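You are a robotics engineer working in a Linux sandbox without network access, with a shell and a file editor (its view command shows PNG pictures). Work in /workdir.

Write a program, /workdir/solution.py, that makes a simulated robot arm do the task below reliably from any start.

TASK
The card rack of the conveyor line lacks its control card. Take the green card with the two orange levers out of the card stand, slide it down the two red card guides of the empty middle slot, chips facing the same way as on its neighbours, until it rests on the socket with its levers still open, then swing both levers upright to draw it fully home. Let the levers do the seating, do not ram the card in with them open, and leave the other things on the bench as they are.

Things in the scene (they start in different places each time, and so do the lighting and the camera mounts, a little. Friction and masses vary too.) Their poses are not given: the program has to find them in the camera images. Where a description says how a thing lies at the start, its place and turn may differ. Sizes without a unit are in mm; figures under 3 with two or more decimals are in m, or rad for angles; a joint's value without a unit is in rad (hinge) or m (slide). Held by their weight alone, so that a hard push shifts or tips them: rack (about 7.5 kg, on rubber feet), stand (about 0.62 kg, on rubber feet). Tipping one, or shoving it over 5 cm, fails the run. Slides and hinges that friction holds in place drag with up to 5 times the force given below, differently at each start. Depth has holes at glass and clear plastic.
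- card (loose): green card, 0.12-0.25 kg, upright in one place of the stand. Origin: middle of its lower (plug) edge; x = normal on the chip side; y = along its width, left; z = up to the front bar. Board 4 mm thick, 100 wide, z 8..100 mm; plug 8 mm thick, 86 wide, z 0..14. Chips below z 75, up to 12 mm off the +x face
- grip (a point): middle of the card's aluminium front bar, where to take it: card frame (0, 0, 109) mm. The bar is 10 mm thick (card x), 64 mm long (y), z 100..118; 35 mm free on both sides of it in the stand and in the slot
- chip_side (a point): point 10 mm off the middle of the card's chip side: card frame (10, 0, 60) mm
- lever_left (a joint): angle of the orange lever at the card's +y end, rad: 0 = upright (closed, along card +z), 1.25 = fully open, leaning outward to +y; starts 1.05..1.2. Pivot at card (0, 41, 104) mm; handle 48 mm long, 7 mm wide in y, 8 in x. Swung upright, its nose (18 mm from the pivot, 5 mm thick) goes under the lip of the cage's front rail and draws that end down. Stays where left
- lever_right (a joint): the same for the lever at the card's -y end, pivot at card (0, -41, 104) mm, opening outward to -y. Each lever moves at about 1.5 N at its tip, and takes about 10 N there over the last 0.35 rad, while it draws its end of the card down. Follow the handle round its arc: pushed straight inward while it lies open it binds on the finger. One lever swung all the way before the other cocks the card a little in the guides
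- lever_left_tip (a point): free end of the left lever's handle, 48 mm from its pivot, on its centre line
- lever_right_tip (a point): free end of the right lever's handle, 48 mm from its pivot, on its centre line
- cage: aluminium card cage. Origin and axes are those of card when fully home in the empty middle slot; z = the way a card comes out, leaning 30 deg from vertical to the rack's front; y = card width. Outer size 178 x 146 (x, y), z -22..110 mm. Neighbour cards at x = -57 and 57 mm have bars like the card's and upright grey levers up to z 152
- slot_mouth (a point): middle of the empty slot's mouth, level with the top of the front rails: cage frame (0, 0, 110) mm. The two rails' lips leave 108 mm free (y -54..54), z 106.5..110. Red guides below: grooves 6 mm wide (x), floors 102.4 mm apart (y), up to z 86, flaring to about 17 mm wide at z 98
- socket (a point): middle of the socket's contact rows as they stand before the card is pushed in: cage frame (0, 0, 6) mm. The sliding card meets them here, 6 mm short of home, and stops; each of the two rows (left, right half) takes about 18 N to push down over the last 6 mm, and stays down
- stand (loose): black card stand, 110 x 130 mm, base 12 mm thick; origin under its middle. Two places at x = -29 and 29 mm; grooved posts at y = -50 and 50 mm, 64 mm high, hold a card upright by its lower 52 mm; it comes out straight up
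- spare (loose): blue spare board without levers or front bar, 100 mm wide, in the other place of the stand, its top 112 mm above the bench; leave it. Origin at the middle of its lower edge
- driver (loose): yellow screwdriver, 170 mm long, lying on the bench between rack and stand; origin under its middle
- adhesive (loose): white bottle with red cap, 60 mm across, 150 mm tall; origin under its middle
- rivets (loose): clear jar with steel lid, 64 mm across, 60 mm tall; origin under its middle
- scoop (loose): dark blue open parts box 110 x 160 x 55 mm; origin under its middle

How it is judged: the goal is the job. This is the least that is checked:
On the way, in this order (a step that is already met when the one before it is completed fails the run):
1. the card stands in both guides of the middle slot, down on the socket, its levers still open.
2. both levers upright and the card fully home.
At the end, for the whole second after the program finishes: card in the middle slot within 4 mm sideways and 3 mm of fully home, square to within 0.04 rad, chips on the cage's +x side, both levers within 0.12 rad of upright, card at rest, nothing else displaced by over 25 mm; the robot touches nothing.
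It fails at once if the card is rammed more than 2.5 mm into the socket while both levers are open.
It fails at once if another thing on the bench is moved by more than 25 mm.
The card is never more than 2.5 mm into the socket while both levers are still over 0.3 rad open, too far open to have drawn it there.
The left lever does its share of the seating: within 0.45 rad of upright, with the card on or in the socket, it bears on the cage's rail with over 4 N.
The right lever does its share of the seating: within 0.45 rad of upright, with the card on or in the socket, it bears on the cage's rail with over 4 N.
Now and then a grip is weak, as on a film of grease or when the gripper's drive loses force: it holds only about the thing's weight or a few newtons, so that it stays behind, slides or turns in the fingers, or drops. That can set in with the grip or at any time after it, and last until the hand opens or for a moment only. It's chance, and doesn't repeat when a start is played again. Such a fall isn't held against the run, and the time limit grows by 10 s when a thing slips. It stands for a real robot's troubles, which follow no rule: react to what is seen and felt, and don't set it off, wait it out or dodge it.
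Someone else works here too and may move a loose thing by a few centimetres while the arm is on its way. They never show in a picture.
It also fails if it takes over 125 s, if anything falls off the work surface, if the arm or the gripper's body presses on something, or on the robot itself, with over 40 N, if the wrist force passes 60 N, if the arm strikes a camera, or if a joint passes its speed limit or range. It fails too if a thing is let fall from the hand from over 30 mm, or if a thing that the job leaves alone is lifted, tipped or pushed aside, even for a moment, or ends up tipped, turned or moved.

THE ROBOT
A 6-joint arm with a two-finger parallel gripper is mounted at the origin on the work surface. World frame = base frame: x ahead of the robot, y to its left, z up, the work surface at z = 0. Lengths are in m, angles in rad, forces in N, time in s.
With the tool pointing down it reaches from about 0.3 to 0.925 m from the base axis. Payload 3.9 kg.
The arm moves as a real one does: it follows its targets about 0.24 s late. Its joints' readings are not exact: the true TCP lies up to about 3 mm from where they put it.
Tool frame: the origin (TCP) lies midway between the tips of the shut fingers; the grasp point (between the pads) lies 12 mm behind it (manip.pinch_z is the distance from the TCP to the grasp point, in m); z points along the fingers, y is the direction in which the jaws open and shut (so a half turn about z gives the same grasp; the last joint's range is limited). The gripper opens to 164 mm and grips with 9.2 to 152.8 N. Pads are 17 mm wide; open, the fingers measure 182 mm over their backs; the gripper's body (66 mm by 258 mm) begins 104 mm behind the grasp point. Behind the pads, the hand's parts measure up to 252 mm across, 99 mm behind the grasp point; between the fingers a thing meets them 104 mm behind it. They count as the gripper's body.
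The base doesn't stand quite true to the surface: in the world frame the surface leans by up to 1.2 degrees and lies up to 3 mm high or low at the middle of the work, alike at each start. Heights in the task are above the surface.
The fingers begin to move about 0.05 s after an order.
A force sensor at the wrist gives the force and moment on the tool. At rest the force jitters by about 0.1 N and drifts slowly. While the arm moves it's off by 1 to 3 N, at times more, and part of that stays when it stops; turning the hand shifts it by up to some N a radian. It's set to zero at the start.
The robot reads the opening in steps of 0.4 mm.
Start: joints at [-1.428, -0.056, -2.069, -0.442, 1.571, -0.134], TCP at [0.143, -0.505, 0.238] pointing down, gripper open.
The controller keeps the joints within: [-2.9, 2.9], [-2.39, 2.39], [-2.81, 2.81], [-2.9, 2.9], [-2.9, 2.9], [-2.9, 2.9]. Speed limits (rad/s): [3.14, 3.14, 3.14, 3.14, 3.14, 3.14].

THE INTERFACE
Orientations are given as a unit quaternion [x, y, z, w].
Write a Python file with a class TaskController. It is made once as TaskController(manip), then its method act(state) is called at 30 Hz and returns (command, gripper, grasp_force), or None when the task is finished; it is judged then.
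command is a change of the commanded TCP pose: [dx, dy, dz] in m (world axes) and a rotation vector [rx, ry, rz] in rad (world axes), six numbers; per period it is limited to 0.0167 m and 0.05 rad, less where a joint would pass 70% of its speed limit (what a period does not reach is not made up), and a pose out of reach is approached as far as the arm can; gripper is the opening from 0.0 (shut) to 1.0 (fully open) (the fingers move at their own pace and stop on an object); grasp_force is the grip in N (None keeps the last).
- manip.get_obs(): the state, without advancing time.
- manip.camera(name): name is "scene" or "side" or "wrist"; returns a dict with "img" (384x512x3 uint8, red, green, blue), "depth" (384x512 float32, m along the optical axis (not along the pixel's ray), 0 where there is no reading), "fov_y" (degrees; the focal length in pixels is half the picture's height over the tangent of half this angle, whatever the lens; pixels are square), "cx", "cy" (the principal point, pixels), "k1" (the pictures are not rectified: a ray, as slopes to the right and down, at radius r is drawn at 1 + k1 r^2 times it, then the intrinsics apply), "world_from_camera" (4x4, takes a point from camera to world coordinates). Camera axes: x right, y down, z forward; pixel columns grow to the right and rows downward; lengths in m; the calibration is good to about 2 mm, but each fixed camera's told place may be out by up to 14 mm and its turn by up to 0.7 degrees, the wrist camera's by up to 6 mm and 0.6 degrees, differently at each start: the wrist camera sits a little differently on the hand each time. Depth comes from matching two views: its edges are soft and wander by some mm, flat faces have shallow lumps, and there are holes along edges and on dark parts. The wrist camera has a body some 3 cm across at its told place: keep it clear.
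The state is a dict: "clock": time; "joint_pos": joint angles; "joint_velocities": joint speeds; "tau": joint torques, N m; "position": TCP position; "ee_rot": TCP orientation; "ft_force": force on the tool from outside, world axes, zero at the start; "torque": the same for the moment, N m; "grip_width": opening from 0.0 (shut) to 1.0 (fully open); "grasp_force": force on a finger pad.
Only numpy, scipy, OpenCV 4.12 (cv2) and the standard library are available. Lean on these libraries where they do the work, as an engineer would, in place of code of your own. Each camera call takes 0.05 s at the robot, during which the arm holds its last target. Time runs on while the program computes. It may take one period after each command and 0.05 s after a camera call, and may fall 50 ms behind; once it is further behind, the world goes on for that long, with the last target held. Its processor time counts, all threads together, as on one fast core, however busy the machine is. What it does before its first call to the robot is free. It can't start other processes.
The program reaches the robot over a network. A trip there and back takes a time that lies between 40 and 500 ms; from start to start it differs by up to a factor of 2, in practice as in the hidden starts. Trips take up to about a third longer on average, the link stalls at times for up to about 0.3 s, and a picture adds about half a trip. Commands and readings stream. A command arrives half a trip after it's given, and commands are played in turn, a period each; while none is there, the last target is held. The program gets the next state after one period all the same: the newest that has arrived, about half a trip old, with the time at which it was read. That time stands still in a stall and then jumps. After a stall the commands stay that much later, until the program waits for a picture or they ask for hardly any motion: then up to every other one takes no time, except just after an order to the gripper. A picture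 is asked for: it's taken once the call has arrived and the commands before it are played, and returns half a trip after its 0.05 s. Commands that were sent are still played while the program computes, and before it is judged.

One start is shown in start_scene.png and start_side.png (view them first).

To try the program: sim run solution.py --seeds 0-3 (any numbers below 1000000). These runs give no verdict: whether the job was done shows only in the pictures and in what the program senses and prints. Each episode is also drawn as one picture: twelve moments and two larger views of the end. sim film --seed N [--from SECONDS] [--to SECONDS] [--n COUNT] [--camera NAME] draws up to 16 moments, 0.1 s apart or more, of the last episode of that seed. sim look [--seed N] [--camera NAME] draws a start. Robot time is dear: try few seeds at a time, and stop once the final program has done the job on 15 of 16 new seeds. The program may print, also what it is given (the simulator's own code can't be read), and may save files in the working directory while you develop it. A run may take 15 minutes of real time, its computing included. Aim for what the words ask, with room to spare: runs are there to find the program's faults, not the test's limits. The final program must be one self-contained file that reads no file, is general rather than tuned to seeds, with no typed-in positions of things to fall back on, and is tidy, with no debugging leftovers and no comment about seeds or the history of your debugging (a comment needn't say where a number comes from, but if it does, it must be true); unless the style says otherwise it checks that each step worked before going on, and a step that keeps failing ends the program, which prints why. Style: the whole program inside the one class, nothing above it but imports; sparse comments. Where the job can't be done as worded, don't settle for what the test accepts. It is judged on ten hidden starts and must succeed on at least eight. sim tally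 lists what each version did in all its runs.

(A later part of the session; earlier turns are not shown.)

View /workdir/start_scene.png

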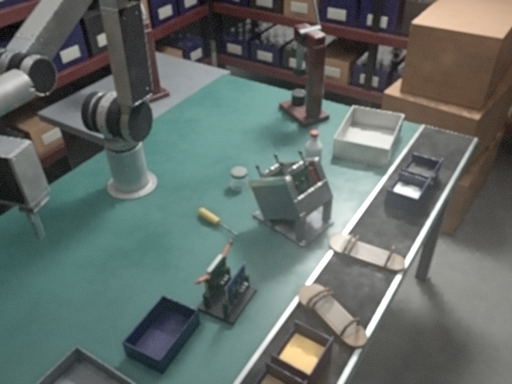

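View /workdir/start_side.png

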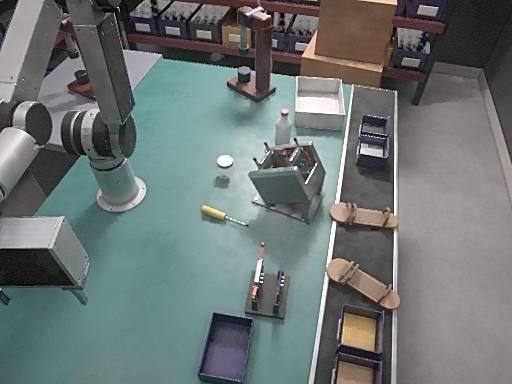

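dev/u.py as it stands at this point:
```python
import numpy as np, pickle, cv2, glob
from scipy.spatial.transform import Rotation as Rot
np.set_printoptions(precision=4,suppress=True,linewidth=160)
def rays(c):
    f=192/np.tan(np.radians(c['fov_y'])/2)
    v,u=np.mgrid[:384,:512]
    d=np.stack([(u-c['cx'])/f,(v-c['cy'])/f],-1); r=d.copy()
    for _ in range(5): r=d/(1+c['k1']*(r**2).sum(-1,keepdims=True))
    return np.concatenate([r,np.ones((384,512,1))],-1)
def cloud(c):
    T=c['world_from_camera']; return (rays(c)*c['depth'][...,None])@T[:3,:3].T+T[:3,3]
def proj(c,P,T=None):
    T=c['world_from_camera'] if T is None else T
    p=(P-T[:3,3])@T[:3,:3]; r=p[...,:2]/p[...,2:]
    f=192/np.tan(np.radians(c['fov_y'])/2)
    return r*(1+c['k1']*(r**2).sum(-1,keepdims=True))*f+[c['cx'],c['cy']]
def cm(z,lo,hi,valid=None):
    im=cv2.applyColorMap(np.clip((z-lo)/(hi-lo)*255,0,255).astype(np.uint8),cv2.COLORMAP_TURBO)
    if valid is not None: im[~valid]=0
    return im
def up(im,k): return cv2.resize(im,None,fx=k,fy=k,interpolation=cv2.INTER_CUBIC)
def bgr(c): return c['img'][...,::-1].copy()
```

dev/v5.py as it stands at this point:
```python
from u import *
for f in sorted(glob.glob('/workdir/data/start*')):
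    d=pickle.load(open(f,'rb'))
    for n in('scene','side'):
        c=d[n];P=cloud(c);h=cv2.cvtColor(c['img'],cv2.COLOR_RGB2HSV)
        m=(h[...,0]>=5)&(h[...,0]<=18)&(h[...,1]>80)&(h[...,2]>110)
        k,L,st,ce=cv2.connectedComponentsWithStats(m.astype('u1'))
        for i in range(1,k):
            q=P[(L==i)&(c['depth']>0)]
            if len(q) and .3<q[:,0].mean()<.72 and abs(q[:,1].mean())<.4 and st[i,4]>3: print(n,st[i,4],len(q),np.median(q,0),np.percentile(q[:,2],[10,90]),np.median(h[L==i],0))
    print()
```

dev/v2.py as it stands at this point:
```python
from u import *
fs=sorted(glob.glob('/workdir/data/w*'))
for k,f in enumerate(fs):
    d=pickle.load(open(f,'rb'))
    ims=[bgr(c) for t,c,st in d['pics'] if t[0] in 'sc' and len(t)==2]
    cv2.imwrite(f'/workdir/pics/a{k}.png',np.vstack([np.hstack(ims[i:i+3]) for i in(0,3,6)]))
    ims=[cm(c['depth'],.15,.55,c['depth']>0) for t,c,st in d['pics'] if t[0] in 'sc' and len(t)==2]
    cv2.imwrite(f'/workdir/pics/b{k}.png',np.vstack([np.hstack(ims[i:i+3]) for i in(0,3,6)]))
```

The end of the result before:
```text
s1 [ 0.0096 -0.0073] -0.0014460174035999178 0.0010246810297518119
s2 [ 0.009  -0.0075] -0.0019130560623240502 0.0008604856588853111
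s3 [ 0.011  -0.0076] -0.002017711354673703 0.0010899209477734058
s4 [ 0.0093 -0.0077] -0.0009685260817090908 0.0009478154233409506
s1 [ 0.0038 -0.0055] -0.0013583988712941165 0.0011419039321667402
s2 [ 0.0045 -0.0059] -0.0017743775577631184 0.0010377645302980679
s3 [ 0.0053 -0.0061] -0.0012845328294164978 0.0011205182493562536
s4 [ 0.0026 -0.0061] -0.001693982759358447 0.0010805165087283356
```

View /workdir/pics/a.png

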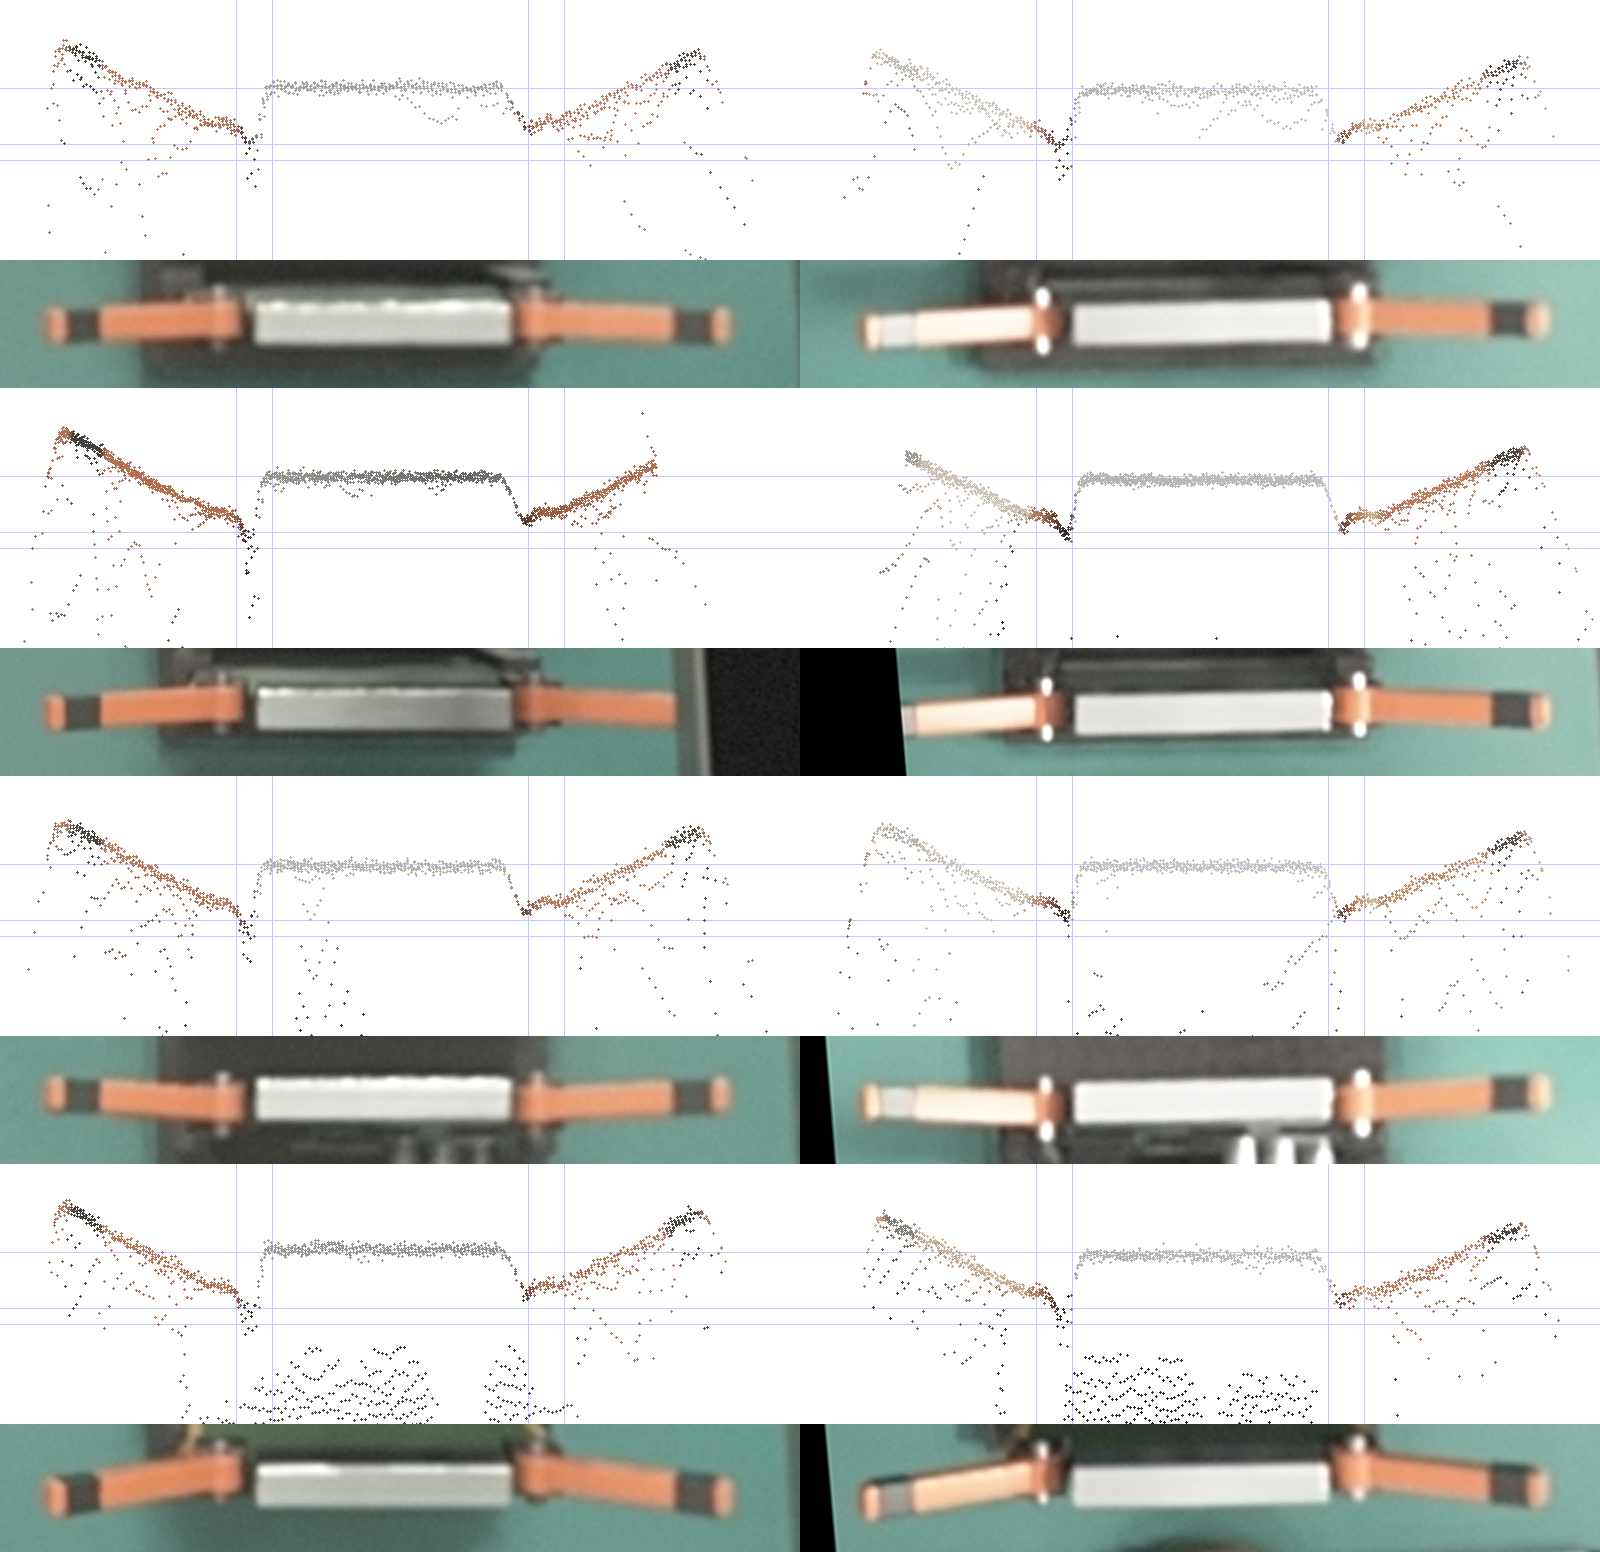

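```bash
cd /workdir; cat > solution.py <<'E'
import cv2
import numpy as np
from scipy import ndimage
from scipy.optimize import least_squares
from scipy.spatial.transform import Rotation


class TaskController:
    """Moves the control card from its stand into the rack and seats it with its levers.

    Poses are 4x4 matrices, lengths in m. The job is a generator that yields one command a period.
    """

    RATE = 30
    JAWS = 0.164
    SHOULDER, UPPER_ARM, FOREARM, WRIST, HAND, SIDE_STEP = 0.2736, 0.423, 0.3556, 0.2226, 0.3052, 0.0704
    JOINT_RANGE = np.array([2.9, 2.39, 2.81, 2.9, 2.9, 2.9])
    LEAN, MOUTH, SOCKET = np.radians(30), 0.110, 0.006
    SCREWS = np.array([[x, y, 0.110] for x in (-0.075, -0.03, 0.03, 0.075) for y in (-0.064, 0.064)])
    GRIP, BAR_TOP, PIVOT, HANDLE, HALF_HANDLE = 0.109, 0.118, (0.041, 0.104), 0.048, 0.0035
    STAND_BASE = 0.012
    CLEAR_HEIGHT = 0.265
    LEVER_PITCH, LEVER_ROLL, LEVER_RAISED = 0.4, 0.35, 0.5

    class Stop(Exception):
        pass

    def __init__(self, manip):
        self.manip = manip
        self.state = manip.get_obs()
        self.target = self.tcp()
        self.opening, self.force = self.JAWS, 40.0
        self.mount_error = np.eye(4)
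        self.mount = self.cage = self.chip_turn = None
        self.levers = np.array([1.12, 1.12])
        self.rays = {}
        self.script = self.job()

    def act(self, state):
        self.state = state
        try:
            return next(self.script), self.opening / self.JAWS, self.force
        except StopIteration:
            print("Done: the card is home and both levers are upright.")
        except self.Stop as reason:
            print("Stopped:", reason)
        return None

    # Geometry

    @staticmethod
    def pose(x=0.0, y=0.0, z=0.0, rx=0.0, ry=0.0, rz=0.0):
        T = np.eye(4)
        T[:3, :3], T[:3, 3] = Rotation.from_rotvec([rx, ry, rz]).as_matrix(), (x, y, z)
        return T

    @staticmethod
    def apply(T, points):
        return np.asarray(points) @ T[:3, :3].T + T[:3, 3]

    @staticmethod
    def local(T, points):
        return (np.asarray(points) - T[:3, 3]) @ T[:3, :3]

    @staticmethod
    def between(A, B):
        return np.r_[B[:3, 3] - A[:3, 3], Rotation.from_matrix(B[:3, :3] @ A[:3, :3].T).as_rotvec()]

    @staticmethod
    def frame(origin, z, towards_x):
        y = np.cross(z, towards_x)
        y /= np.linalg.norm(y)
        T = np.eye(4)
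        T[:3] = np.c_[np.cross(y, z), y, z, origin]
        return T

    def hand(self, yaw=0.0, pitch=0.0, roll=0.0):
        """Tool pointing along a frame's -z, tilted about its y and x, and turned about itself."""
        return self.pose(ry=pitch) @ self.pose(rx=roll) @ self.pose(rz=yaw) @ self.pose(rx=np.pi)

    def joints(self, T):
        wrist = T[:3, 3] - self.HAND * T[:3, 2]
        q1 = np.arctan2(wrist[1], wrist[0]) - np.arcsin(min(1, self.SIDE_STEP / np.hypot(*wrist[:2])))
        ahead, axis = np.array([[np.cos(q1), np.sin(q1), 0], [-np.sin(q1), np.cos(q1), 0]])
        link = np.cross(T[:3, 2], axis)
        link /= np.linalg.norm(link)
        reach = wrist - self.WRIST * link - [0, 0, self.SHOULDER]
        a, b, u, f = reach @ ahead, reach[2], self.UPPER_ARM, self.FOREARM
        q3 = -np.arccos(np.clip((a * a + b * b - u * u - f * f) / (2 * u * f), -1, 1))
        q2 = np.arctan2(a, b) + np.arctan2(f * np.sin(q3), u + f * np.cos(q3))
        q4 = np.arctan2(link @ ahead, link[2]) - q2 + q3
        return np.array([q1, q2, q3, q4, np.arccos(-T[:3, 2] @ axis), np.arctan2(-link @ T[:3, 1], link @ T[:3, 0])])

    def forward(self, q):
        P = self.pose
        return (P(z=self.SHOULDER, rz=q[0]) @ P(y=self.SIDE_STEP, ry=q[1]) @ P(z=self.UPPER_ARM, ry=-q[2])
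                @ P(z=self.FOREARM, ry=q[3]) @ P(z=self.WRIST, rz=q[4]) @ P(y=-self.HAND, ry=-q[5])
                @ P(rx=np.pi / 2) @ P(rz=np.pi / 2))

    # Motion

    def tcp(self):
        return self.pose(*self.state["position"], *Rotation.from_quat(self.state["ee_rot"]).as_rotvec())

    def width(self):
        return self.state["grip_width"] * self.JAWS

    def step(self, T):
        command, self.target = self.between(self.target, T), T
        return command

    def wait(self, seconds):
        for _ in range(round(seconds * self.RATE)):
            yield np.zeros(6)

    def settle(self):
        yield from self.wait(0.3)
        for _ in range(2 * self.RATE):
            gap = self.between(self.target, self.tcp())
            if np.abs(self.state["joint_velocities"]).max() < 0.012 and np.linalg.norm(gap[:3]) < 0.004:
                break
            yield np.zeros(6)

    def follow(self, path, seconds, limit, ease=True):
        """Plays path(0..1). Returns False, back where it was felt, if the force changes by over limit."""
        rest = self.state["ft_force"].copy()
        count = max(int(np.ceil(seconds * self.RATE)), 6)
        for s in np.linspace(0, 1, count + 1)[1:]:
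            if np.linalg.norm(self.state["ft_force"] - rest) > limit:
                yield from self.line(self.tcp(), 0.06, np.inf)
                return False
            yield self.step(path(0.5 - 0.5 * np.cos(np.pi * s) if ease else s))
        return True

    def line(self, goal, speed, limit=15.0, ease=True):
        start = self.target
        change = self.between(start, goal)

        def path(s):
            T = self.pose(0, 0, 0, *(s * change[3:])) @ start
            T[:3, 3] = start[:3, 3] + s * change[:3]
            return T

        seconds = max(np.linalg.norm(change[:3]) / speed, np.linalg.norm(change[3:]) / 0.6,
                      np.abs(self.joints(goal) - self.joints(start)).max() / 0.7)
        return (yield from self.follow(path, seconds, limit, ease))

    def go(self, goal, speed=0.12):
        if not (yield from self.line(goal, speed)):
            raise self.Stop("the hand ran into something")

    def swing(self, goal, pace=1.0):
        """Free move, straight in joint space."""
        q0, q1 = self.joints(self.target), self.joints(goal)
        if (np.abs(q1) > self.JOINT_RANGE).any():
            raise self.Stop("a pose is outside the joints' range")
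        change = self.between(self.target, goal)
        turn = np.linalg.norm(change[3:]) if abs(q1[5] - q0[5]) < 2.5 else np.abs(q1 - q0).max()
        seconds = max(np.linalg.norm(change[:3]) / 0.26, turn / 0.85, np.abs(q1 - q0).max() / 0.95, 0.6) / pace
        if not (yield from self.follow(lambda s: self.forward(q0 + s * (q1 - q0)), seconds, 20.0)):
            raise self.Stop("the arm ran into something")

    def jaws(self, opening, force=40.0):
        self.opening, self.force = opening, force
        for _ in range(3 * self.RATE):
            yield np.zeros(6)
            if abs(self.width() - opening) < 0.003:
                return
        raise self.Stop("the fingers do not open")

    # Pictures

    def picture(self, name):
        view = dict(self.manip.camera(name))
        view["focal"] = view["depth"].shape[0] / 2 / np.tan(np.radians(view["fov_y"]) / 2)
        if name not in self.rays:
            rows, columns = np.indices(view["depth"].shape)
            K = np.array([[view["focal"], 0, view["cx"]], [0, view["focal"], view["cy"]], [0, 0, 1]])
            pixels = np.dstack([columns, rows]).reshape(-1, 1, 2).astype(np.float32)
            slopes = cv2.undistortPoints(pixels, K, np.array([view["k1"], 0, 0, 0])).reshape(*rows.shape, 2)
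            self.rays[name] = np.dstack([slopes, np.ones(rows.shape)])
        view["pose"] = view["world_from_camera"] @ (self.mount_error if name == "wrist" else np.eye(4))
        view["points"] = self.apply(view["pose"], self.rays[name] * view["depth"][..., None])
        view["valid"] = view["depth"] > 0.13
        return view

    def look(self):
        yield from self.settle()
        view = self.picture("wrist")
        yield np.zeros(6)
        self.state = self.manip.get_obs()
        if self.mount is None:
            self.mount = np.linalg.inv(self.tcp()) @ view["world_from_camera"]
        view["tcp"] = view["world_from_camera"] @ np.linalg.inv(self.mount)
        self.target = self.tcp()
        return view

    def viewpoint(self, point, hand, distance):
        """Tool pose that puts the point in the middle of the part of the picture the gripper leaves free."""
        T = hand.copy()
        T[:3, 3] = point - hand[:3, :3] @ self.apply(self.mount, [0, -0.16 * distance, distance])
        return T

    def project(self, view, points, pose=None):
        p = self.local(view["pose"] if pose is None else pose, points)
        slopes = p[..., :2] / p[..., 2:]
        bent = slopes * (1 + view["k1"] * (slopes ** 2).sum(-1, keepdims=True))
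        return bent * view["focal"] + [view["cx"], view["cy"]]

    @staticmethod
    def bench(points):
        """Fits z = a x + b y + c to the work surface."""
        points = points[np.abs(points[:, 2]) < 0.04][::5]
        A = np.c_[points[:, :2], np.ones(len(points))]
        near = np.ones(len(points), bool)
        for tolerance in (0.012, 0.006, 0.004, 0.003, 0.003):
            plane = np.linalg.lstsq(A[near], points[near, 2], rcond=None)[0]
            near = np.abs(points[:, 2] - A @ plane) < tolerance
        return plane

    @staticmethod
    def height(points, plane):
        return points[..., 2] - points[..., :2] @ plane[:2] - plane[2]

    def overview(self):
        """Rough place of the rack and likely places of the card, from the fixed cameras."""
        clouds = []
        for name in ("scene", "side"):
            view = self.picture(name)
            p = view["points"][view["valid"]]
            p = p[(p[:, 0] > 0.3) & (np.hypot(p[:, 0], p[:, 1]) < 0.85)]
            p[:, 2] = self.height(p, self.bench(p))
            clouds.append(p[(p[:, 2] > 0.08) & (p[:, 2] < 0.3)])
        p = np.vstack(clouds)
        cells = tuple(((p[:, :2] + 1) / 0.01).astype(int).T)
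        counts = np.zeros((200, 200))
        np.add.at(counts, cells, 1)
        labels, number = ndimage.label(counts >= 2, np.ones((3, 3)))
        blobs = [p[labels[cells] == i] for i in range(1, number + 1)]
        blobs = sorted((b for b in blobs if len(b) > 25), key=len, reverse=True)
        if not blobs or (blobs[0][:, 2] > 0.16).sum() < 200:
            raise self.Stop("the rack is not in sight")
        rack = np.median(blobs[0][blobs[0][:, 2] > 0.16], axis=0)

        def unlike_card(blob):
            length = max(cv2.minAreaRect(blob[:, :2].astype(np.float32))[1])
            return abs(np.percentile(blob[:, 2], 98) - 0.122) + 0.3 * max(0, 0.1 - length) + 1 / len(blob)

        return rack, [np.r_[np.median(b[:, :2], axis=0), 0.13] for b in sorted(blobs[1:], key=unlike_card)]

    # The cage

    def rail_plane(self, view):
        """First estimate of the cage's pose, from the leaning plane of its front rails."""
        p = view["points"][view["valid"] & (view["depth"] > 0.27) & (view["points"][..., 2] > 0.11)][::4]
        if len(p) < 300:
            raise self.Stop("the rack is not under the wrist camera")
        triples = p[np.random.default_rng(0).integers(len(p), size=(3000, 3))]
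        normals = np.cross(triples[:, 1] - triples[:, 0], triples[:, 2] - triples[:, 0])
        normals /= np.linalg.norm(normals, axis=1, keepdims=True) + 1e-12
        leaning = np.abs(np.abs(normals[:, 2]) - np.cos(self.LEAN)) < 0.03
        normals, origins = normals[leaning], triples[leaning, 0]
        best = (np.abs(p @ normals.T - (origins * normals).sum(1)) < 0.0015).sum(0).argmax()
        normal, origin = normals[best], origins[best]
        for _ in range(3):
            inliers = p[np.abs((p - origin) @ normal) < 0.002]
            origin = inliers.mean(0)
            normal = np.linalg.svd(inliers - origin, full_matrices=False)[2][2]
        return self.frame(origin, normal * np.sign(normal[2]), [0, 0, 1]) @ self.pose(z=-self.MOUTH)

    def find_screws(self, view, cage):
        """Matches the dark screw heads on the rails to their pattern. Returns their indices and pixels."""
        grey = view["img"].mean(2).astype(np.float32)
        dark = cv2.morphologyEx(grey, cv2.MORPH_BLACKHAT, cv2.getStructuringElement(cv2.MORPH_ELLIPSE, (11, 11)))
        spots = -ndimage.gaussian_laplace(-grey, 1.8)
        level = view["valid"] & (np.abs(self.local(cage, view["points"])[..., 2] - self.MOUTH) < 0.009)
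        level = cv2.blur(level.astype(np.float32), (9, 9)) > 0.75
        peaks = (spots == ndimage.maximum_filter(spots, 7)) & (spots > 1.2) & level
        pixels = []
        for row, column in np.argwhere(peaks[6:-6, 6:-6]) + 6:
            patch = dark[row - 4:row + 5, column - 4:column + 5]
            patch = np.maximum(patch - 0.4 * patch[3:6, 3:6].max(), 0)
            rim = patch.sum() - patch[1:-1, 1:-1].sum()
            if patch.sum() > 0 and rim < 0.08 * patch.sum():
                pixels.append(np.array(ndimage.center_of_mass(patch))[::-1] + [column - 4, row - 4])
        if not pixels:
            return np.zeros(0, int), np.zeros((0, 2))
        pixels = np.array(pixels)
        camera = np.linalg.inv(cage) @ view["pose"]
        rays = self.rays["wrist"][tuple(np.round(pixels[:, ::-1]).astype(int).T)] @ camera[:3, :3].T
        seen = (camera[:3, 3] + rays * ((self.MOUTH - camera[2, 3]) / rays[:, 2:]))[:, :2]
        offsets = seen[:, None] - self.SCREWS[:, :2]
        shifts = offsets.reshape(-1, 2)
        misses = np.linalg.norm(offsets - shifts[:, None, None], axis=-1)
        votes = np.maximum(0, 1 - (misses.min(1) / 0.007) ** 2).sum(1) - 10 * np.linalg.norm(shifts, axis=1)
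        misses = misses[votes.argmax()]
        found = np.flatnonzero(misses.min(0) < 0.005)
        return found, pixels[misses.argmin(0)[found]]

    def adjust(self, sightings):
        """Fits the cage's pose and the wrist camera's mounting error to all sightings of the screws."""
        cage = self.cage

        def residuals(v):
            screws, error = self.apply(cage @ self.pose(*v[:6]), self.SCREWS), self.pose(*v[6:])
            misses = [(self.project(view, screws[found], view["world_from_camera"] @ error) - pixels).ravel()
                      for view, found, pixels in sightings]
            return np.concatenate(misses + [v[6:9] * 60, v[9:] * 40])

        fit = least_squares(residuals, np.zeros(12), loss="soft_l1", f_scale=0.4, x_scale=0.003, max_nfev=40)
        self.cage, self.mount_error = cage @ self.pose(*fit.x[:6]), self.pose(*fit.x[6:])
        return np.percentile(np.abs(fit.fun[:-6]), 80)

    def survey(self, rack):
        """Views the rails with the hand turned and tilted in several ways."""
        yield from self.swing(self.viewpoint(rack, self.hand(), 0.44))
        view = yield from self.look()
        self.cage = self.rail_plane(view)
        views = [view]
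        sightings = [(view, *self.find_screws(view, self.cage))]
        if len(sightings[0][1]) < 4:
            return False
        self.adjust(sightings)
        for yaw, pitch, roll in ((-1.5, 0.52, 0.0), (-0.7, 0.6, 0.35), (0.5, 0.6, -0.35), (1.5, 0.45, 0.0)):
            mouth = self.apply(self.cage, [0, 0, self.MOUTH])
            yield from self.swing(self.viewpoint(mouth, self.cage @ self.hand(yaw, pitch, roll), 0.37))
            view = yield from self.look()
            views.append(view)
            sightings.append((view, *self.find_screws(view, self.cage)))
        miss = self.adjust(sightings)
        if miss > 1.0 or sum(len(found) >= 4 for _, found, _ in sightings) < 4:
            return False
        neighbour = self.cage @ self.pose(x=-0.057)
        relief = np.median([self.relief(v, neighbour) for v in views[1:]])
        self.chip_turn = self.pose(rz=0 if relief > 0.05 else np.pi)
        return True

    def track_cage(self, view):
        """Updates the cage's place and turn on the bench from one picture."""
        found, pixels = self.find_screws(view, self.cage)
        if len(found) < 3:
            return

        def moved(v):
            T = self.pose(rz=v[2]) @ self.cage
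            T[:3, 3] = self.cage[:3, 3] + [v[0], v[1], 0]
            return T

        def residuals(v):
            return np.r_[(self.project(view, self.apply(moved(v), self.SCREWS[found])) - pixels).ravel(), 100 * v[2]]

        fit = least_squares(residuals, np.zeros(3), loss="soft_l1", f_scale=0.4, x_scale=0.003)
        if np.percentile(np.abs(fit.fun), 75) < 0.8:
            self.cage = moved(fit.x)

    # The card

    def relief(self, view, card):
        """Share of the card's +x face, as seen in the picture, that stands proud of the board."""
        x, y, z = self.local(card, view["points"][view["valid"]]).T
        face = x[(np.abs(y) < 0.042) & (z > 0.02) & (z < 0.075) & (x > -0.005) & (x < 0.02)]
        return np.mean(face > np.percentile(face, 20) + 0.006) if len(face) > 50 else 0.0

    def outline_distance(self, yz, levers):
        """Distances of points in the card's plane from the top of the bar and of each lever."""
        y, z = yz.T
        parts = [np.hypot(np.maximum(np.abs(y) - 0.032, 0), z - self.BAR_TOP)]
        for side, angle in zip((1, -1), levers):
            out, up = side * y - self.PIVOT[0], z - self.PIVOT[1]
            along, across = out * np.sin(angle) + up * np.cos(angle), up * np.sin(angle) - out * np.cos(angle)
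            face = np.hypot(along - np.clip(along, 0, self.HANDLE), across - self.HALF_HANDLE)
            end = np.hypot(along - self.HANDLE, np.maximum(np.abs(across) - self.HALF_HANDLE, 0))
            parts.append(np.minimum(face, end))
        return np.array(parts)

    def fit_card(self, view, guess, held=False):
        """Fits the card's pose in its own plane, and unless it is held its lever angles, to the depth picture."""
        grip = guess @ self.pose(z=self.GRIP)
        p = self.local(grip, view["points"][view["valid"]])
        p = p[(np.abs(p[:, 0]) < 0.0028) & (np.abs(p[:, 1]) < 0.11) & (np.abs(p[:, 2] - 0.01) < 0.05), 1:]
        if len(p) < 80:
            return None
        p = p[::1 + len(p) // 700]

        def distances(v):
            c, s = np.cos(v[2]), np.sin(v[2])
            return self.outline_distance((p - v[:2]) @ [[c, -s], [s, c]] + [0, self.GRIP], v[3:])

        def support(v):
            return np.exp(-(distances(v).min(0) / 0.002) ** 2).sum()

        turns = np.linspace(-0.4, 0.4, 17) if held else [0.0]
        v = max((np.r_[0, z, turn, self.levers] for z in np.arange(-0.021, 0.0211, 0.003) for turn in turns), key=support)
        if not held:
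            for i in (3, 4):
                v = max((np.r_[v[:i], angle, v[i + 1:]] for angle in np.arange(0, 1.3, 0.04)), key=support)
        free = 3 if held else 5
        v[:free] = least_squares(lambda u: np.r_[distances(np.r_[u, v[free:]]).min(0), 0.3 * u[0]], v[:free],
                                 loss="cauchy", f_scale=0.0008, x_scale=[0.001, 0.001, 0.02, 0.02, 0.02][:free]).x
        hits = (distances(v) < 0.0015).sum(1)
        if hits[0] < 25 or (hits[1:].max() if held else hits[1:].min()) < 10:
            return None
        return grip @ self.pose(0, *v[:3]) @ self.pose(z=-self.GRIP), v[3:]

    def centre_on_bar(self, view, card):
        """Moves the card's pose onto the edges of its bright bar in the colour picture."""
        grey = view["img"].mean(2)
        for axis, half, half_other in ((1, 0.032, 0.003), (0, 0.005, 0.028)):
            shifts = np.linspace(-0.004, 0.004, 81)
            offsets = np.array([half - 0.0008, 0.0008 - half, half + 0.0008, -half - 0.0008])
            grid = np.full((81, 4, 15, 3), self.BAR_TOP)
            grid[..., axis] = (shifts[:, None] + offsets)[..., None]
            grid[..., 1 - axis] = np.linspace(-half_other, half_other, 15)
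            pixels = self.project(view, self.apply(card, grid))
            light = ndimage.map_coordinates(grey, [pixels[..., 1], pixels[..., 0]], order=1).mean(2)
            contrast = np.sqrt(np.maximum(light[:, :2] - light[:, 2:], 0)).sum(1)
            card = card @ self.pose(*np.eye(3)[axis] * shifts[ndimage.gaussian_filter1d(contrast, 2).argmax()])
        return card

    def standing_card(self, view, towards_x):
        """Pose of the upright card, told by its long thin top at the height of the stand, or None."""
        p = view["points"]
        valid = view["valid"] & (view["depth"] > 0.27)
        plane = self.bench(p[valid])
        up = np.r_[-plane[:2], 1] / np.linalg.norm(np.r_[plane[:2], 1])
        top = self.STAND_BASE + self.BAR_TOP
        high = valid & (np.abs(self.height(p, plane) - top) < 0.0145)
        labels, number = ndimage.label(ndimage.binary_dilation(high, iterations=5))
        for label in range(1, number + 1):
            blob = p[high & (labels == label)]
            if len(blob) < 300:
                continue
            centre = blob[:, :2].mean(0)
            axes = np.linalg.svd(blob[:, :2] - centre, full_matrices=False)[2]
            low, far = np.percentile((blob[:, :2] - centre) @ axes.T, [0.5, 99.5], axis=0)
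            if not (0.15 < far[0] - low[0] < 0.19 and far[1] - low[1] < 0.02):
                continue
            centre += axes[0] * (far[0] + low[0]) / 2
            normal = np.r_[axes[1], 0] * np.sign(axes[1] @ towards_x[:2])
            card = self.frame(np.r_[centre, centre @ plane[:2] + plane[2] + top], up, normal) @ self.pose(z=-self.BAR_TOP)
            card = self.centre_on_bar(view, card)
            fit = self.fit_card(view, card)
            if fit is not None:
                self.levers = fit[1]
                return card @ self.pose(z=self.local(card, self.apply(fit[0], [0, 0, self.GRIP]))[2] - self.GRIP)
        return None

    def look_at_card(self, card, turn, aside=0.0):
        goal = self.viewpoint(self.apply(card, [0, 0, self.BAR_TOP]), card @ self.hand(turn), 0.38)
        yield from self.swing(self.pose(*(aside * card[:3, 0])) @ goal)
        view = yield from self.look()
        return view, self.standing_card(view, card[:3, 0])

    def find_card(self, places):
        """Finds the card in its stand and tells its chip side."""
        for place in places:
            outward = np.r_[place[:2], 0]
            yield from self.swing(self.viewpoint(place, self.hand(np.arctan2(place[1], place[0]) + np.pi / 2), 0.5))
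            card = self.standing_card((yield from self.look()), outward)
            if card is None:
                continue
            turn = np.pi / 2
            reliefs = []
            for side in (1, -1):
                view, seen = yield from self.look_at_card(card, turn, 0.1 * side)
                card = card if seen is None else seen
                reliefs.append(self.relief(view, card @ self.pose(rz=0 if side > 0 else np.pi)))
            view, card = yield from self.look_at_card(card, turn)
            if card is not None and abs(reliefs[0] - reliefs[1]) > 0.02:
                return card @ self.pose(rz=0 if reliefs[0] > reliefs[1] else np.pi)
        raise self.Stop("the card is not to be found standing in its stand")

    def slot(self, z):
        return self.cage @ self.chip_turn @ self.pose(z=z)

    def choose_grasp(self, card):
        """Tool pose in the card's frame, leaning in the card's plane where the elbow would fold too far."""
        body = np.mgrid[-0.033:0.034:0.033, -0.129:0.13:0.0215, -0.11:-0.24:-0.025].reshape(3, -1).T
        body = np.vstack([body, self.mount[:3, 3] + [0.02, 0, 0.02]])

        def cost(grasp):
            q = np.abs([self.joints(T @ grasp) for T in (card, self.slot(0), self.slot(0.06), self.slot(0.125))])
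            p = np.abs(self.local(self.cage, self.apply(card @ grasp, body)))
            gap = min(np.linalg.norm(np.maximum(p - box, 0), axis=1).min()
                      for box in ((0.089, 0.073, 0.110), (0.062, 0.046, 0.152)))
            lean = np.arccos(min(1, -grasp[2, 2]))
            return (lean + 0.1 * q[:, 5].max() + 5 * max(0, q[:, 2].max() - 2.68)
                    + 100 * np.maximum(0, q - self.JOINT_RANGE + 0.04).sum() + 500 * max(0, 0.015 - gap))

        return min((self.pose(z=self.GRIP - 0.001) @ self.hand(turn, 0, lean) @ self.pose(z=self.manip.pinch_z)
                    for turn in (np.pi / 2, -np.pi / 2) for lean in np.arange(-0.8, 0.81, 0.05)), key=cost)

    def in_hand(self, view):
        """Updates the tool's pose in the card's frame if the card has moved in the fingers; returns how far."""
        fit = self.fit_card(view, view["tcp"] @ np.linalg.inv(self.grasp), held=True)
        if fit is None or self.width() < 0.003:
            return np.inf
        grasp = np.linalg.inv(fit[0] @ self.fit_bias) @ view["tcp"]
        grip, edge = np.linalg.norm(self.local(grasp, [[0, 0, self.GRIP], [0, 0, 0]])
                                    - self.local(self.grasp, [[0, 0, self.GRIP], [0, 0, 0]]), axis=1)
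        if grip < 0.0015 and edge < 0.003:
            return 0.0
        self.grasp = grasp
        return max(grip, edge)

    def pick(self, card):
        """Takes the card by its bar and draws it out of the stand. Returns whether it is in the hand."""
        self.grasp = self.choose_grasp(card)
        self.opening = 0.036
        yield from self.swing(card @ self.pose(z=0.12) @ self.grasp)
        yield from self.go(card @ self.pose(z=0.04) @ self.grasp)
        fit = self.fit_card((yield from self.look()), card, held=True)
        if fit is None or np.linalg.norm(self.between(card @ self.pose(z=self.GRIP), fit[0] @ self.pose(z=self.GRIP))[:3]) > 0.005:
            return False
        if not (yield from self.line(card @ self.grasp, 0.04, 5.0)):
            return False
        yield from self.settle()
        self.opening, self.force = 0.0, 50.0
        yield from self.wait(0.7)
        view = yield from self.look()
        fit = self.fit_card(view, card, held=True)
        if fit is None or not 0.007 < self.width() < 0.013:
            return False
        seen = np.linalg.inv(card) @ view["tcp"]
        self.grasp[1:3, 3] = seen[1:3, 3]
        self.fit_bias = np.linalg.inv(fit[0]) @ card
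        low = self.target
        yield from self.line(card @ self.pose(z=0.03) @ self.grasp, 0.05, 12.0)
        if self.in_hand((yield from self.look())) > 0:
            if self.width() > 0.007:
                yield from self.line(card @ self.pose(z=0.003) @ self.grasp, 0.03, 5.0)
            return False
        yield from self.go(card @ self.pose(z=0.065) @ self.grasp, 0.08)
        return True

    def let_go(self, direction, rise):
        yield from self.settle()
        yield from self.jaws(0.036)
        yield from self.go(self.pose(*(direction * rise)) @ self.target)

    def carry(self):
        def raised(T):
            return self.pose(z=max(0, self.CLEAR_HEIGHT - (T @ np.linalg.inv(self.grasp))[2, 3])) @ T

        hover = self.slot(self.MOUTH + 0.012) @ self.grasp
        yield from self.go(raised(self.target), 0.16)
        yield from self.swing(raised(hover), 0.8)
        yield from self.go(hover, 0.12)

    def insert(self):
        """Slides the card down the guides onto the socket. The light grip slips before the socket gives."""
        for sideways in (0, 0.002, -0.002, 0.004, -0.004):
            view = yield from self.look()
            self.track_cage(view)
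            if self.in_hand(view) == np.inf:
                return False
            self.force = 15.0

            def at(z):
                return self.slot(z) @ self.pose(y=sideways if z > 0.06 else 0) @ self.grasp

            yield from self.go(at(self.MOUTH + 0.002), 0.04)
            free = (yield from self.line(at(0.07), 0.018, 6.0, False))
            free = free and (yield from self.line(at(0.018), 0.035, 8.0))
            if free:
                if self.in_hand((yield from self.look())) == np.inf:
                    return False
                yield from self.line(at(self.SOCKET + 0.002), 0.015, 5.0)
                yield from self.settle()
                yield from self.line(at(self.SOCKET - 0.001), 0.002, 2.5, False)
                return True
            self.force = 50.0
            yield from self.settle()
            yield from self.line(at(self.MOUTH + 0.012), 0.06, 30.0)
        raise self.Stop("the card jams in the guides")

    # The levers

    def inspect(self):
        """Card pose and lever angles in the cage's frame, or None if the card is not in the slot."""
        bar = self.apply(self.cage, [0, 0, 0.125])
        yield from self.swing(self.viewpoint(bar, self.cage @ self.hand(0, self.LEVER_PITCH), 0.35))
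        view = yield from self.look()
        self.track_cage(view)
        fit = self.fit_card(view, self.cage @ self.pose(z=self.SOCKET))
        if fit is None:
            return None
        self.levers = fit[1]
        return self.local(self.cage, self.apply(fit[0], [0, 0, self.GRIP]))[2] - self.GRIP

    def tip(self, angle, depth):
        """Outer corner of a lever's tip: distance from the middle and height in the cage."""
        s, c = np.sin(angle), np.cos(angle)
        return (self.PIVOT[0] + self.HANDLE * s + self.HALF_HANDLE * c,
                self.PIVOT[1] + depth + self.HANDLE * c - self.HALF_HANDLE * s)

    def raise_lever(self, side, angle):
        """Hooks one finger of the open hand under a lever's tip and follows it round its arc."""
        hand = self.hand(0, self.LEVER_PITCH, -side * self.LEVER_ROLL)

        def at(a, gap=0.0, back=0.0):
            y, z = self.tip(a, self.SOCKET)
            return self.cage @ self.pose(0, side * y, z) @ hand @ self.pose(
                y=side * (self.JAWS / 2 - gap), z=self.manip.pinch_z - back)

        yield from self.swing(at(angle, 0.006, 0.05))
        yield from self.settle()
        if (yield from self.line(at(angle, 0.006), 0.05, 8.0)):
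            yield from self.line(at(angle), 0.015, 25.0)
            yield from self.follow(lambda s: at(angle + s * (self.LEVER_RAISED - angle)), 2.5, 30.0)
        yield from self.settle()
        yield from self.line(self.target @ self.pose(y=-side * 0.005), 0.03, 50.0)
        yield from self.line(self.target @ self.pose(z=-0.04), 0.1, 50.0)

    def squeeze(self):
        """Closes both levers at once between the fingers, the hand following the height of their tips."""
        hand = self.hand(0, self.LEVER_PITCH)
        start = self.LEVER_RAISED + 0.15

        def at(a, lift=0.0):
            depth = min(self.SOCKET, 0.018 * np.sin(max(a, 0)))
            return self.cage @ self.pose(z=self.tip(a, depth)[1] + lift) @ hand @ self.pose(z=self.manip.pinch_z - 0.003)

        yield from self.swing(at(start, 0.05))
        yield from self.settle()
        if (yield from self.line(at(start), 0.06, 8.0)):
            self.opening, self.force = 2 * self.tip(start, 0)[0], 110.0
            yield from self.settle()
            rest, lift = self.state["ft_force"].copy(), 0.0
            for a in np.arange(start, -0.12, -0.005):
                # The arm lags the fingers, so it is sent ahead; it also yields along the slot.
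                self.opening = 2 * self.tip(a, 0)[0]
                lift += np.clip((self.state["ft_force"] - rest) @ self.cage[:3, 2] * 1e-5, -1e-4, 1e-4)
                yield self.step(at(max(a - 0.03, 0), lift))
            yield from self.wait(0.6)
        yield from self.jaws(min(self.JAWS, self.width() + 0.025))
        yield from self.go(self.target @ self.pose(z=-0.05))

    def job(self):
        yield from self.look()
        rack, places = self.overview()
        self.opening = 0.036
        yield from self.go(self.pose(z=0.08) @ self.target, 0.2)
        if not ((yield from self.survey(rack)) or (yield from self.survey(self.apply(self.cage, [0, 0, self.MOUTH])))):
            raise self.Stop("the cage's rails cannot be measured")

        for _ in range(4):
            card = yield from self.find_card(places[:3])
            places = [self.apply(card, [0, 0, self.BAR_TOP])] * 2
            if not (yield from self.pick(card)):
                yield from self.let_go(card[:3, 2], 0.12)
                continue
            yield from self.carry()
            yield from self.insert()
            yield from self.let_go(self.cage[:3, 2], 0.075)
            depth = yield from self.inspect()
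            if depth is not None:
                break
        else:
            raise self.Stop("the card keeps slipping from the hand")

        for _ in range(4):
            self.opening = self.JAWS
            for side, angle in zip((1, -1), self.levers):
                if angle > self.LEVER_RAISED + 0.2:
                    yield from self.raise_lever(side, angle)
            yield from self.squeeze()
            depth = yield from self.inspect()
            if depth is None:
                raise self.Stop("the card is no longer seen in the slot")
            if depth < 0.002 and np.abs(self.levers).max() < 0.08:
                return
        raise self.Stop("the levers do not close")
E
cat > dev/wrap.py <<'E'


import pickle, time, functools, inspect as _insp, traceback
np.set_printoptions(precision=4, suppress=True, linewidth=170)
_Base = TaskController
class TaskController(_Base):
    def __init__(s, manip):
        s.LOG=[]; s.PICS=[]; s.PH=['-']; s.EV=[]
        super().__init__(manip)
    def P(s,*a): print('%6.1f'%s.state['clock'],*a)
    def act(s, st):
        try: r=super().act(st)
        except Exception: traceback.print_exc(file=__import__('sys').stdout); r=None
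        s.LOG.append((st,s.target,s.opening,s.force,'/'.join(s.PH[1:])))
        if r is None:
            n=f'/workdir/data/r{int(time.time()*1000)%100000000}.pkl'
            q=np.abs([l[0]['joint_pos'] for l in s.LOG]).max(0); print('file',n,'maxq',q.round(2))
            pickle.dump(dict(log=s.LOG,pics=s.PICS,cage=s.cage,err=s.mount_error,mount=s.mount,ev=s.EV),open(n,'wb'))
        return r
    def picture(s,name):
        v=super().picture(name)
        s.PICS.append((name,'/'.join(s.PH[1:]),s.state['clock'],{k:x for k,x in v.items() if k not in('points','valid')},s.cage)); return v
    def adjust(s,si):
        r=super().adjust(si); s.P('adjust',[len(x[1]) for x in si],'miss %.2f'%r,s.between(np.eye(4),s.mount_error)*1e3,'mouth',s.apply(s.cage,[0,0,.11])); return r
    def track_cage(s,v):
        c=s.cage; n=len(s.find_screws(v,c)[0]); super().track_cage(v); s.P('track',n,(s.between(c,s.cage)*1e3)[[0,1,5]].round(1))
    def relief(s,v,c):
        r=super().relief(v,c); s.P('relief %.3f'%r); return r
    def fit_card(s,v,g,held=False):
        r=super().fit_card(v,g,held); G=s.pose(z=s.GRIP); s.EV.append((len(s.PICS)-1,g,held,s.levers.copy(),r))
        s.P('fit',held,None if r is None else ((s.between(np.eye(4),np.linalg.inv(g@G)@r[0]@G)*1e3)[1:4].round(1),r[1].round(2))); return r
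    def standing_card(s,v,t):
        r=super().standing_card(v,t); s.P('card',None if r is None else (s.apply(r,[0,0,.118])*1e3).round(1),None if r is None else r[:3,0]); return r
    def choose_grasp(s,c):
        r=super().choose_grasp(c); s.P('grasp x',r[:3,0],'z',r[:3,2]); return r
    def in_hand(s,v):
        r=super().in_hand(v); s.P('in_hand',r,'w %.4f'%s.width()); return r
def _w(n):
    f=getattr(_Base,n)
    def g(s,*a,**k):
        s.PH.append(n); i=len(s.LOG); r=yield from f(s,*a,**k); s.PH.pop()
        F=np.array([l[0]['ft_force'] for l in s.LOG[i:]]+[s.state['ft_force']])
        if n in('line','follow','look','swing','settle'):
            if r is False and n=='follow': s.P('GUARD',s.PH,F[-1]-F[0])
        else: s.P('end',n,r if np.ndim(r)==0 else '','maxF %.1f'%np.linalg.norm(F,axis=1).max())
        return r
    setattr(TaskController,n,g)
for _n in 'survey find_card pick carry insert inspect raise_lever squeeze let_go follow look recover regrasp'.split():
    if hasattr(_Base,_n): _w(_n)
E
cat > dev/go.sh <<'E'
cd /workdir; cat solution.py dev/wrap.py > dev/logged.py; sim run dev/logged.py --seeds $1
E
cat > dev/off.py <<'E'
import sys; sys.path.insert(0,'/workdir')
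from u import *
from solution import TaskController as TC
class M:
    pinch_z=.0115
    def get_obs(s): return dict(position=np.zeros(3),ee_rot=np.array([0,0,0,1.]),clock=0)
    def camera(s,n): return s.d[n]
def mk():
    m=M(); return m,TC(m)
def view(m,t,c,name='wrist'):
    m.d={name:c}; return t.picture(name)
E
cat > dev/t1.py <<'E'
from off import *
import time
m,t=mk()
for f in sorted(glob.glob('/workdir/data/start*')):
    m.d=pickle.load(open(f,'rb')); r,p=t.overview(); print(r,np.array(p[:3])[:,:2].round(2).tolist())
for f in sorted(glob.glob('/workdir/data/w*')):
    m,t=mk(); d=pickle.load(open(f,'rb')); D={k:c for k,c,st in d['pics']}
    t.state=d['log'][300][0]; print(t.between(t.forward(t.joints(t.tcp())),t.tcp()))
    si=[]
    for k in('c1','c2','c3','c4','c5'):
        v=view(m,t,D[k]); t0=time.time()
        if k=='c1': t.cage=t.rail_plane(v)
        si.append((v,*t.find_screws(v,t.cage))); print(si[-1][1],t.adjust(si),time.time()-t0)
    print(t.between(np.eye(4),t.mount_error)*1e3)
    for k in('c1','c2','c3','c4','c5'):
        v=view(m,t,D[k]); print(t.relief(v,t.cage@t.pose(x=-.057)),t.relief(v,t.cage@t.pose(x=.057,rz=np.pi)))
    for k in('s1','s2','s3','s4'):
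        v=view(m,t,D[k]); t0=time.time(); c=t.standing_card(v,np.array([1,0,0])); 
        if c is not None: print(k,t.apply(c,[0,0,.118])*1e3,c[:3,0],t.levers,t.relief(v,c),t.relief(v,c@t.pose(rz=np.pi)),time.time()-t0)
E
cd dev; python3 t1.py
```

```text
[ 0.5195 -0.1728  0.1849] [[0.51, 0.14], [0.58, 0.41], [0.35, 0.69]]
[ 0.6141 -0.2454  0.1839] [[0.51, 0.15], [0.67, 0.43], [0.35, 0.68]]
[0.6094 0.1992 0.1821] [[0.65, -0.16], [0.58, 0.4], [0.35, 0.69]]
[0.5406 0.0299 0.1823] [[0.49, -0.17], [0.6, 0.43], [0.55, -0.14]]
[ 0.5233 -0.0774  0.1829] [[0.6, 0.26], [0.51, 0.42], [0.66, 0.29]]
[0.5095 0.0831 0.1835] [[0.56, -0.22], [0.61, 0.46], [0.35, 0.69]]
[ 0.4999 -0.0762  0.1822] [[0.45, 0.17], [0.51, 0.18], [0.54, 0.39]]
[ 0.5334 -0.1437  0.1848] [[0.57, 0.28], [0.63, 0.43], [0.51, 0.26]]
[ 0.5844 -0.1483  0.1841] [[0.65, 0.1], [0.59, 0.11], [0.6, 0.42]]
[0.4994 0.1839 0.1817] [[0.58, -0.18], [0.64, -0.18], [0.59, 0.38]]
[0.5805 0.2465 0.1809] [[0.51, -0.13], [0.57, -0.12], [0.57, 0.45]]
[0.5861 0.0924 0.1833] [[0.45, -0.26], [0.53, 0.39], [0.34, 0.68]]
[ 0.4859 -0.1394  0.1844] [[0.52, 0.2], [0.58, 0.19], [0.6, 0.45]]
[ 0.592  -0.1982  0.1838] [[0.53, 0.2], [0.59, 0.19], [0.62, 0.38]]
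[ 0.6012 -0.2769  0.1841] [[0.47, 0.09], [0.57, 0.42], [0.34, 0.69]]
[0.5805 0.2857 0.1825] [[0.66, -0.17], [0.61, -0.16], [0.66, 0.43]]
[0.5642 0.0231 0.1838] [[0.56, -0.18], [0.57, 0.45], [0.61, -0.15]]
[ 0.5793 -0.19    0.1844] [[0.61, 0.17], [0.66, 0.21], [0.53, 0.42]]
[0.5896 0.102  0.1815] [[0.57, -0.22], [0.52, -0.23], [0.55, 0.42]]
[ 0.5658 -0.1619  0.1847] [[0.67, 0.11], [0.61, 0.11], [0.53, 0.4]]
[-0. -0. -0.  0.  0. -0.]
[0 1 2 3 4 5 6 7] 0.09661850172324193 0.05567049980163574
[0 1 2 3 4 5 6 7] 0.16537555771005827 0.027924299240112305
[0 1 2 3 4 5 6 7] 0.161970796696113 0.03461289405822754
[2 3 4 5 6 7] 0.15296564644921776 0.03165316581726074
[0 1 2 3 4 5 6 7] 0.18247720720796679 0.03538918495178223
[ 4.0552 -1.7383 -0.3834  1.9615 -1.1951  8.2337]
0.09572301425661914 0.0
0.08613861386138613 0.0
0.0766721044045677 0.0
0.1288135593220339 0.23076923076923078
0.08150851581508516 0.0
s1 [517.3169 150.9564 128.4497] [ 0.9182 -0.396   0.0115] [1.1188 1.097 ] 0.2549019607843137 0.0 0.04335832595825195
s3 [517.2413 151.1267 127.6099] [ 0.9195 -0.3929  0.0129] [1.1078 1.0918] 0.09586466165413533 0.20527859237536658 0.038452863693237305
s4 [516.9178 151.3096 128.741 ] [ 0.9186 -0.3949  0.0114] [1.1036 1.0932] 0.003469210754553339 0.0 0.04346489906311035
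[-0.  0. -0.  0.  0. -0.]
[0 1 2 3 4 5 6 7] 0.09431383830904139 0.053832292556762695
[0 1 2 3 4 5 6 7] 0.13070626570475952 0.02533888816833496
[0 1 2 3 4 5 6 7] 0.11677888572920096 0.02818441390991211
[2 3 4 5 6 7] 0.14867457840354065 0.03304243087768555
[1 3 5 6 7] 0.17209493833277067 0.0375521183013916
[-3.0104 -4.2406 -0.7554 -1.1802  1.1393  0.9262]
0.12780269058295965 0.0
0.09304812834224599 0.0
0.05954573357888275 0.0
0.10711665443873808 0.0
0.09221466364323508 0.0
s1 [ 663.6955 -161.8339  127.7266] [ 0.9993 -0.0379  0.0045] [1.1564 1.1214] 0.23412698412698413 0.0 0.039440155029296875
s2 [ 664.5674 -151.8731  127.3947] [ 0.9994 -0.035   0.0052] [1.1375 1.1381] 0.06506849315068493 0.0 0.04190778732299805
s3 [ 664.2024 -161.6005  127.7092] [ 0.9994 -0.0344  0.006 ] [1.1285 1.1293] 0.08361204013377926 0.10982658959537572 0.03897380828857422
s4 [ 663.5351 -162.1176  127.446 ] [ 0.9992 -0.0407  0.0033] [1.1625 1.0986] 0.008994276369582993 0.0 0.04378509521484375
```

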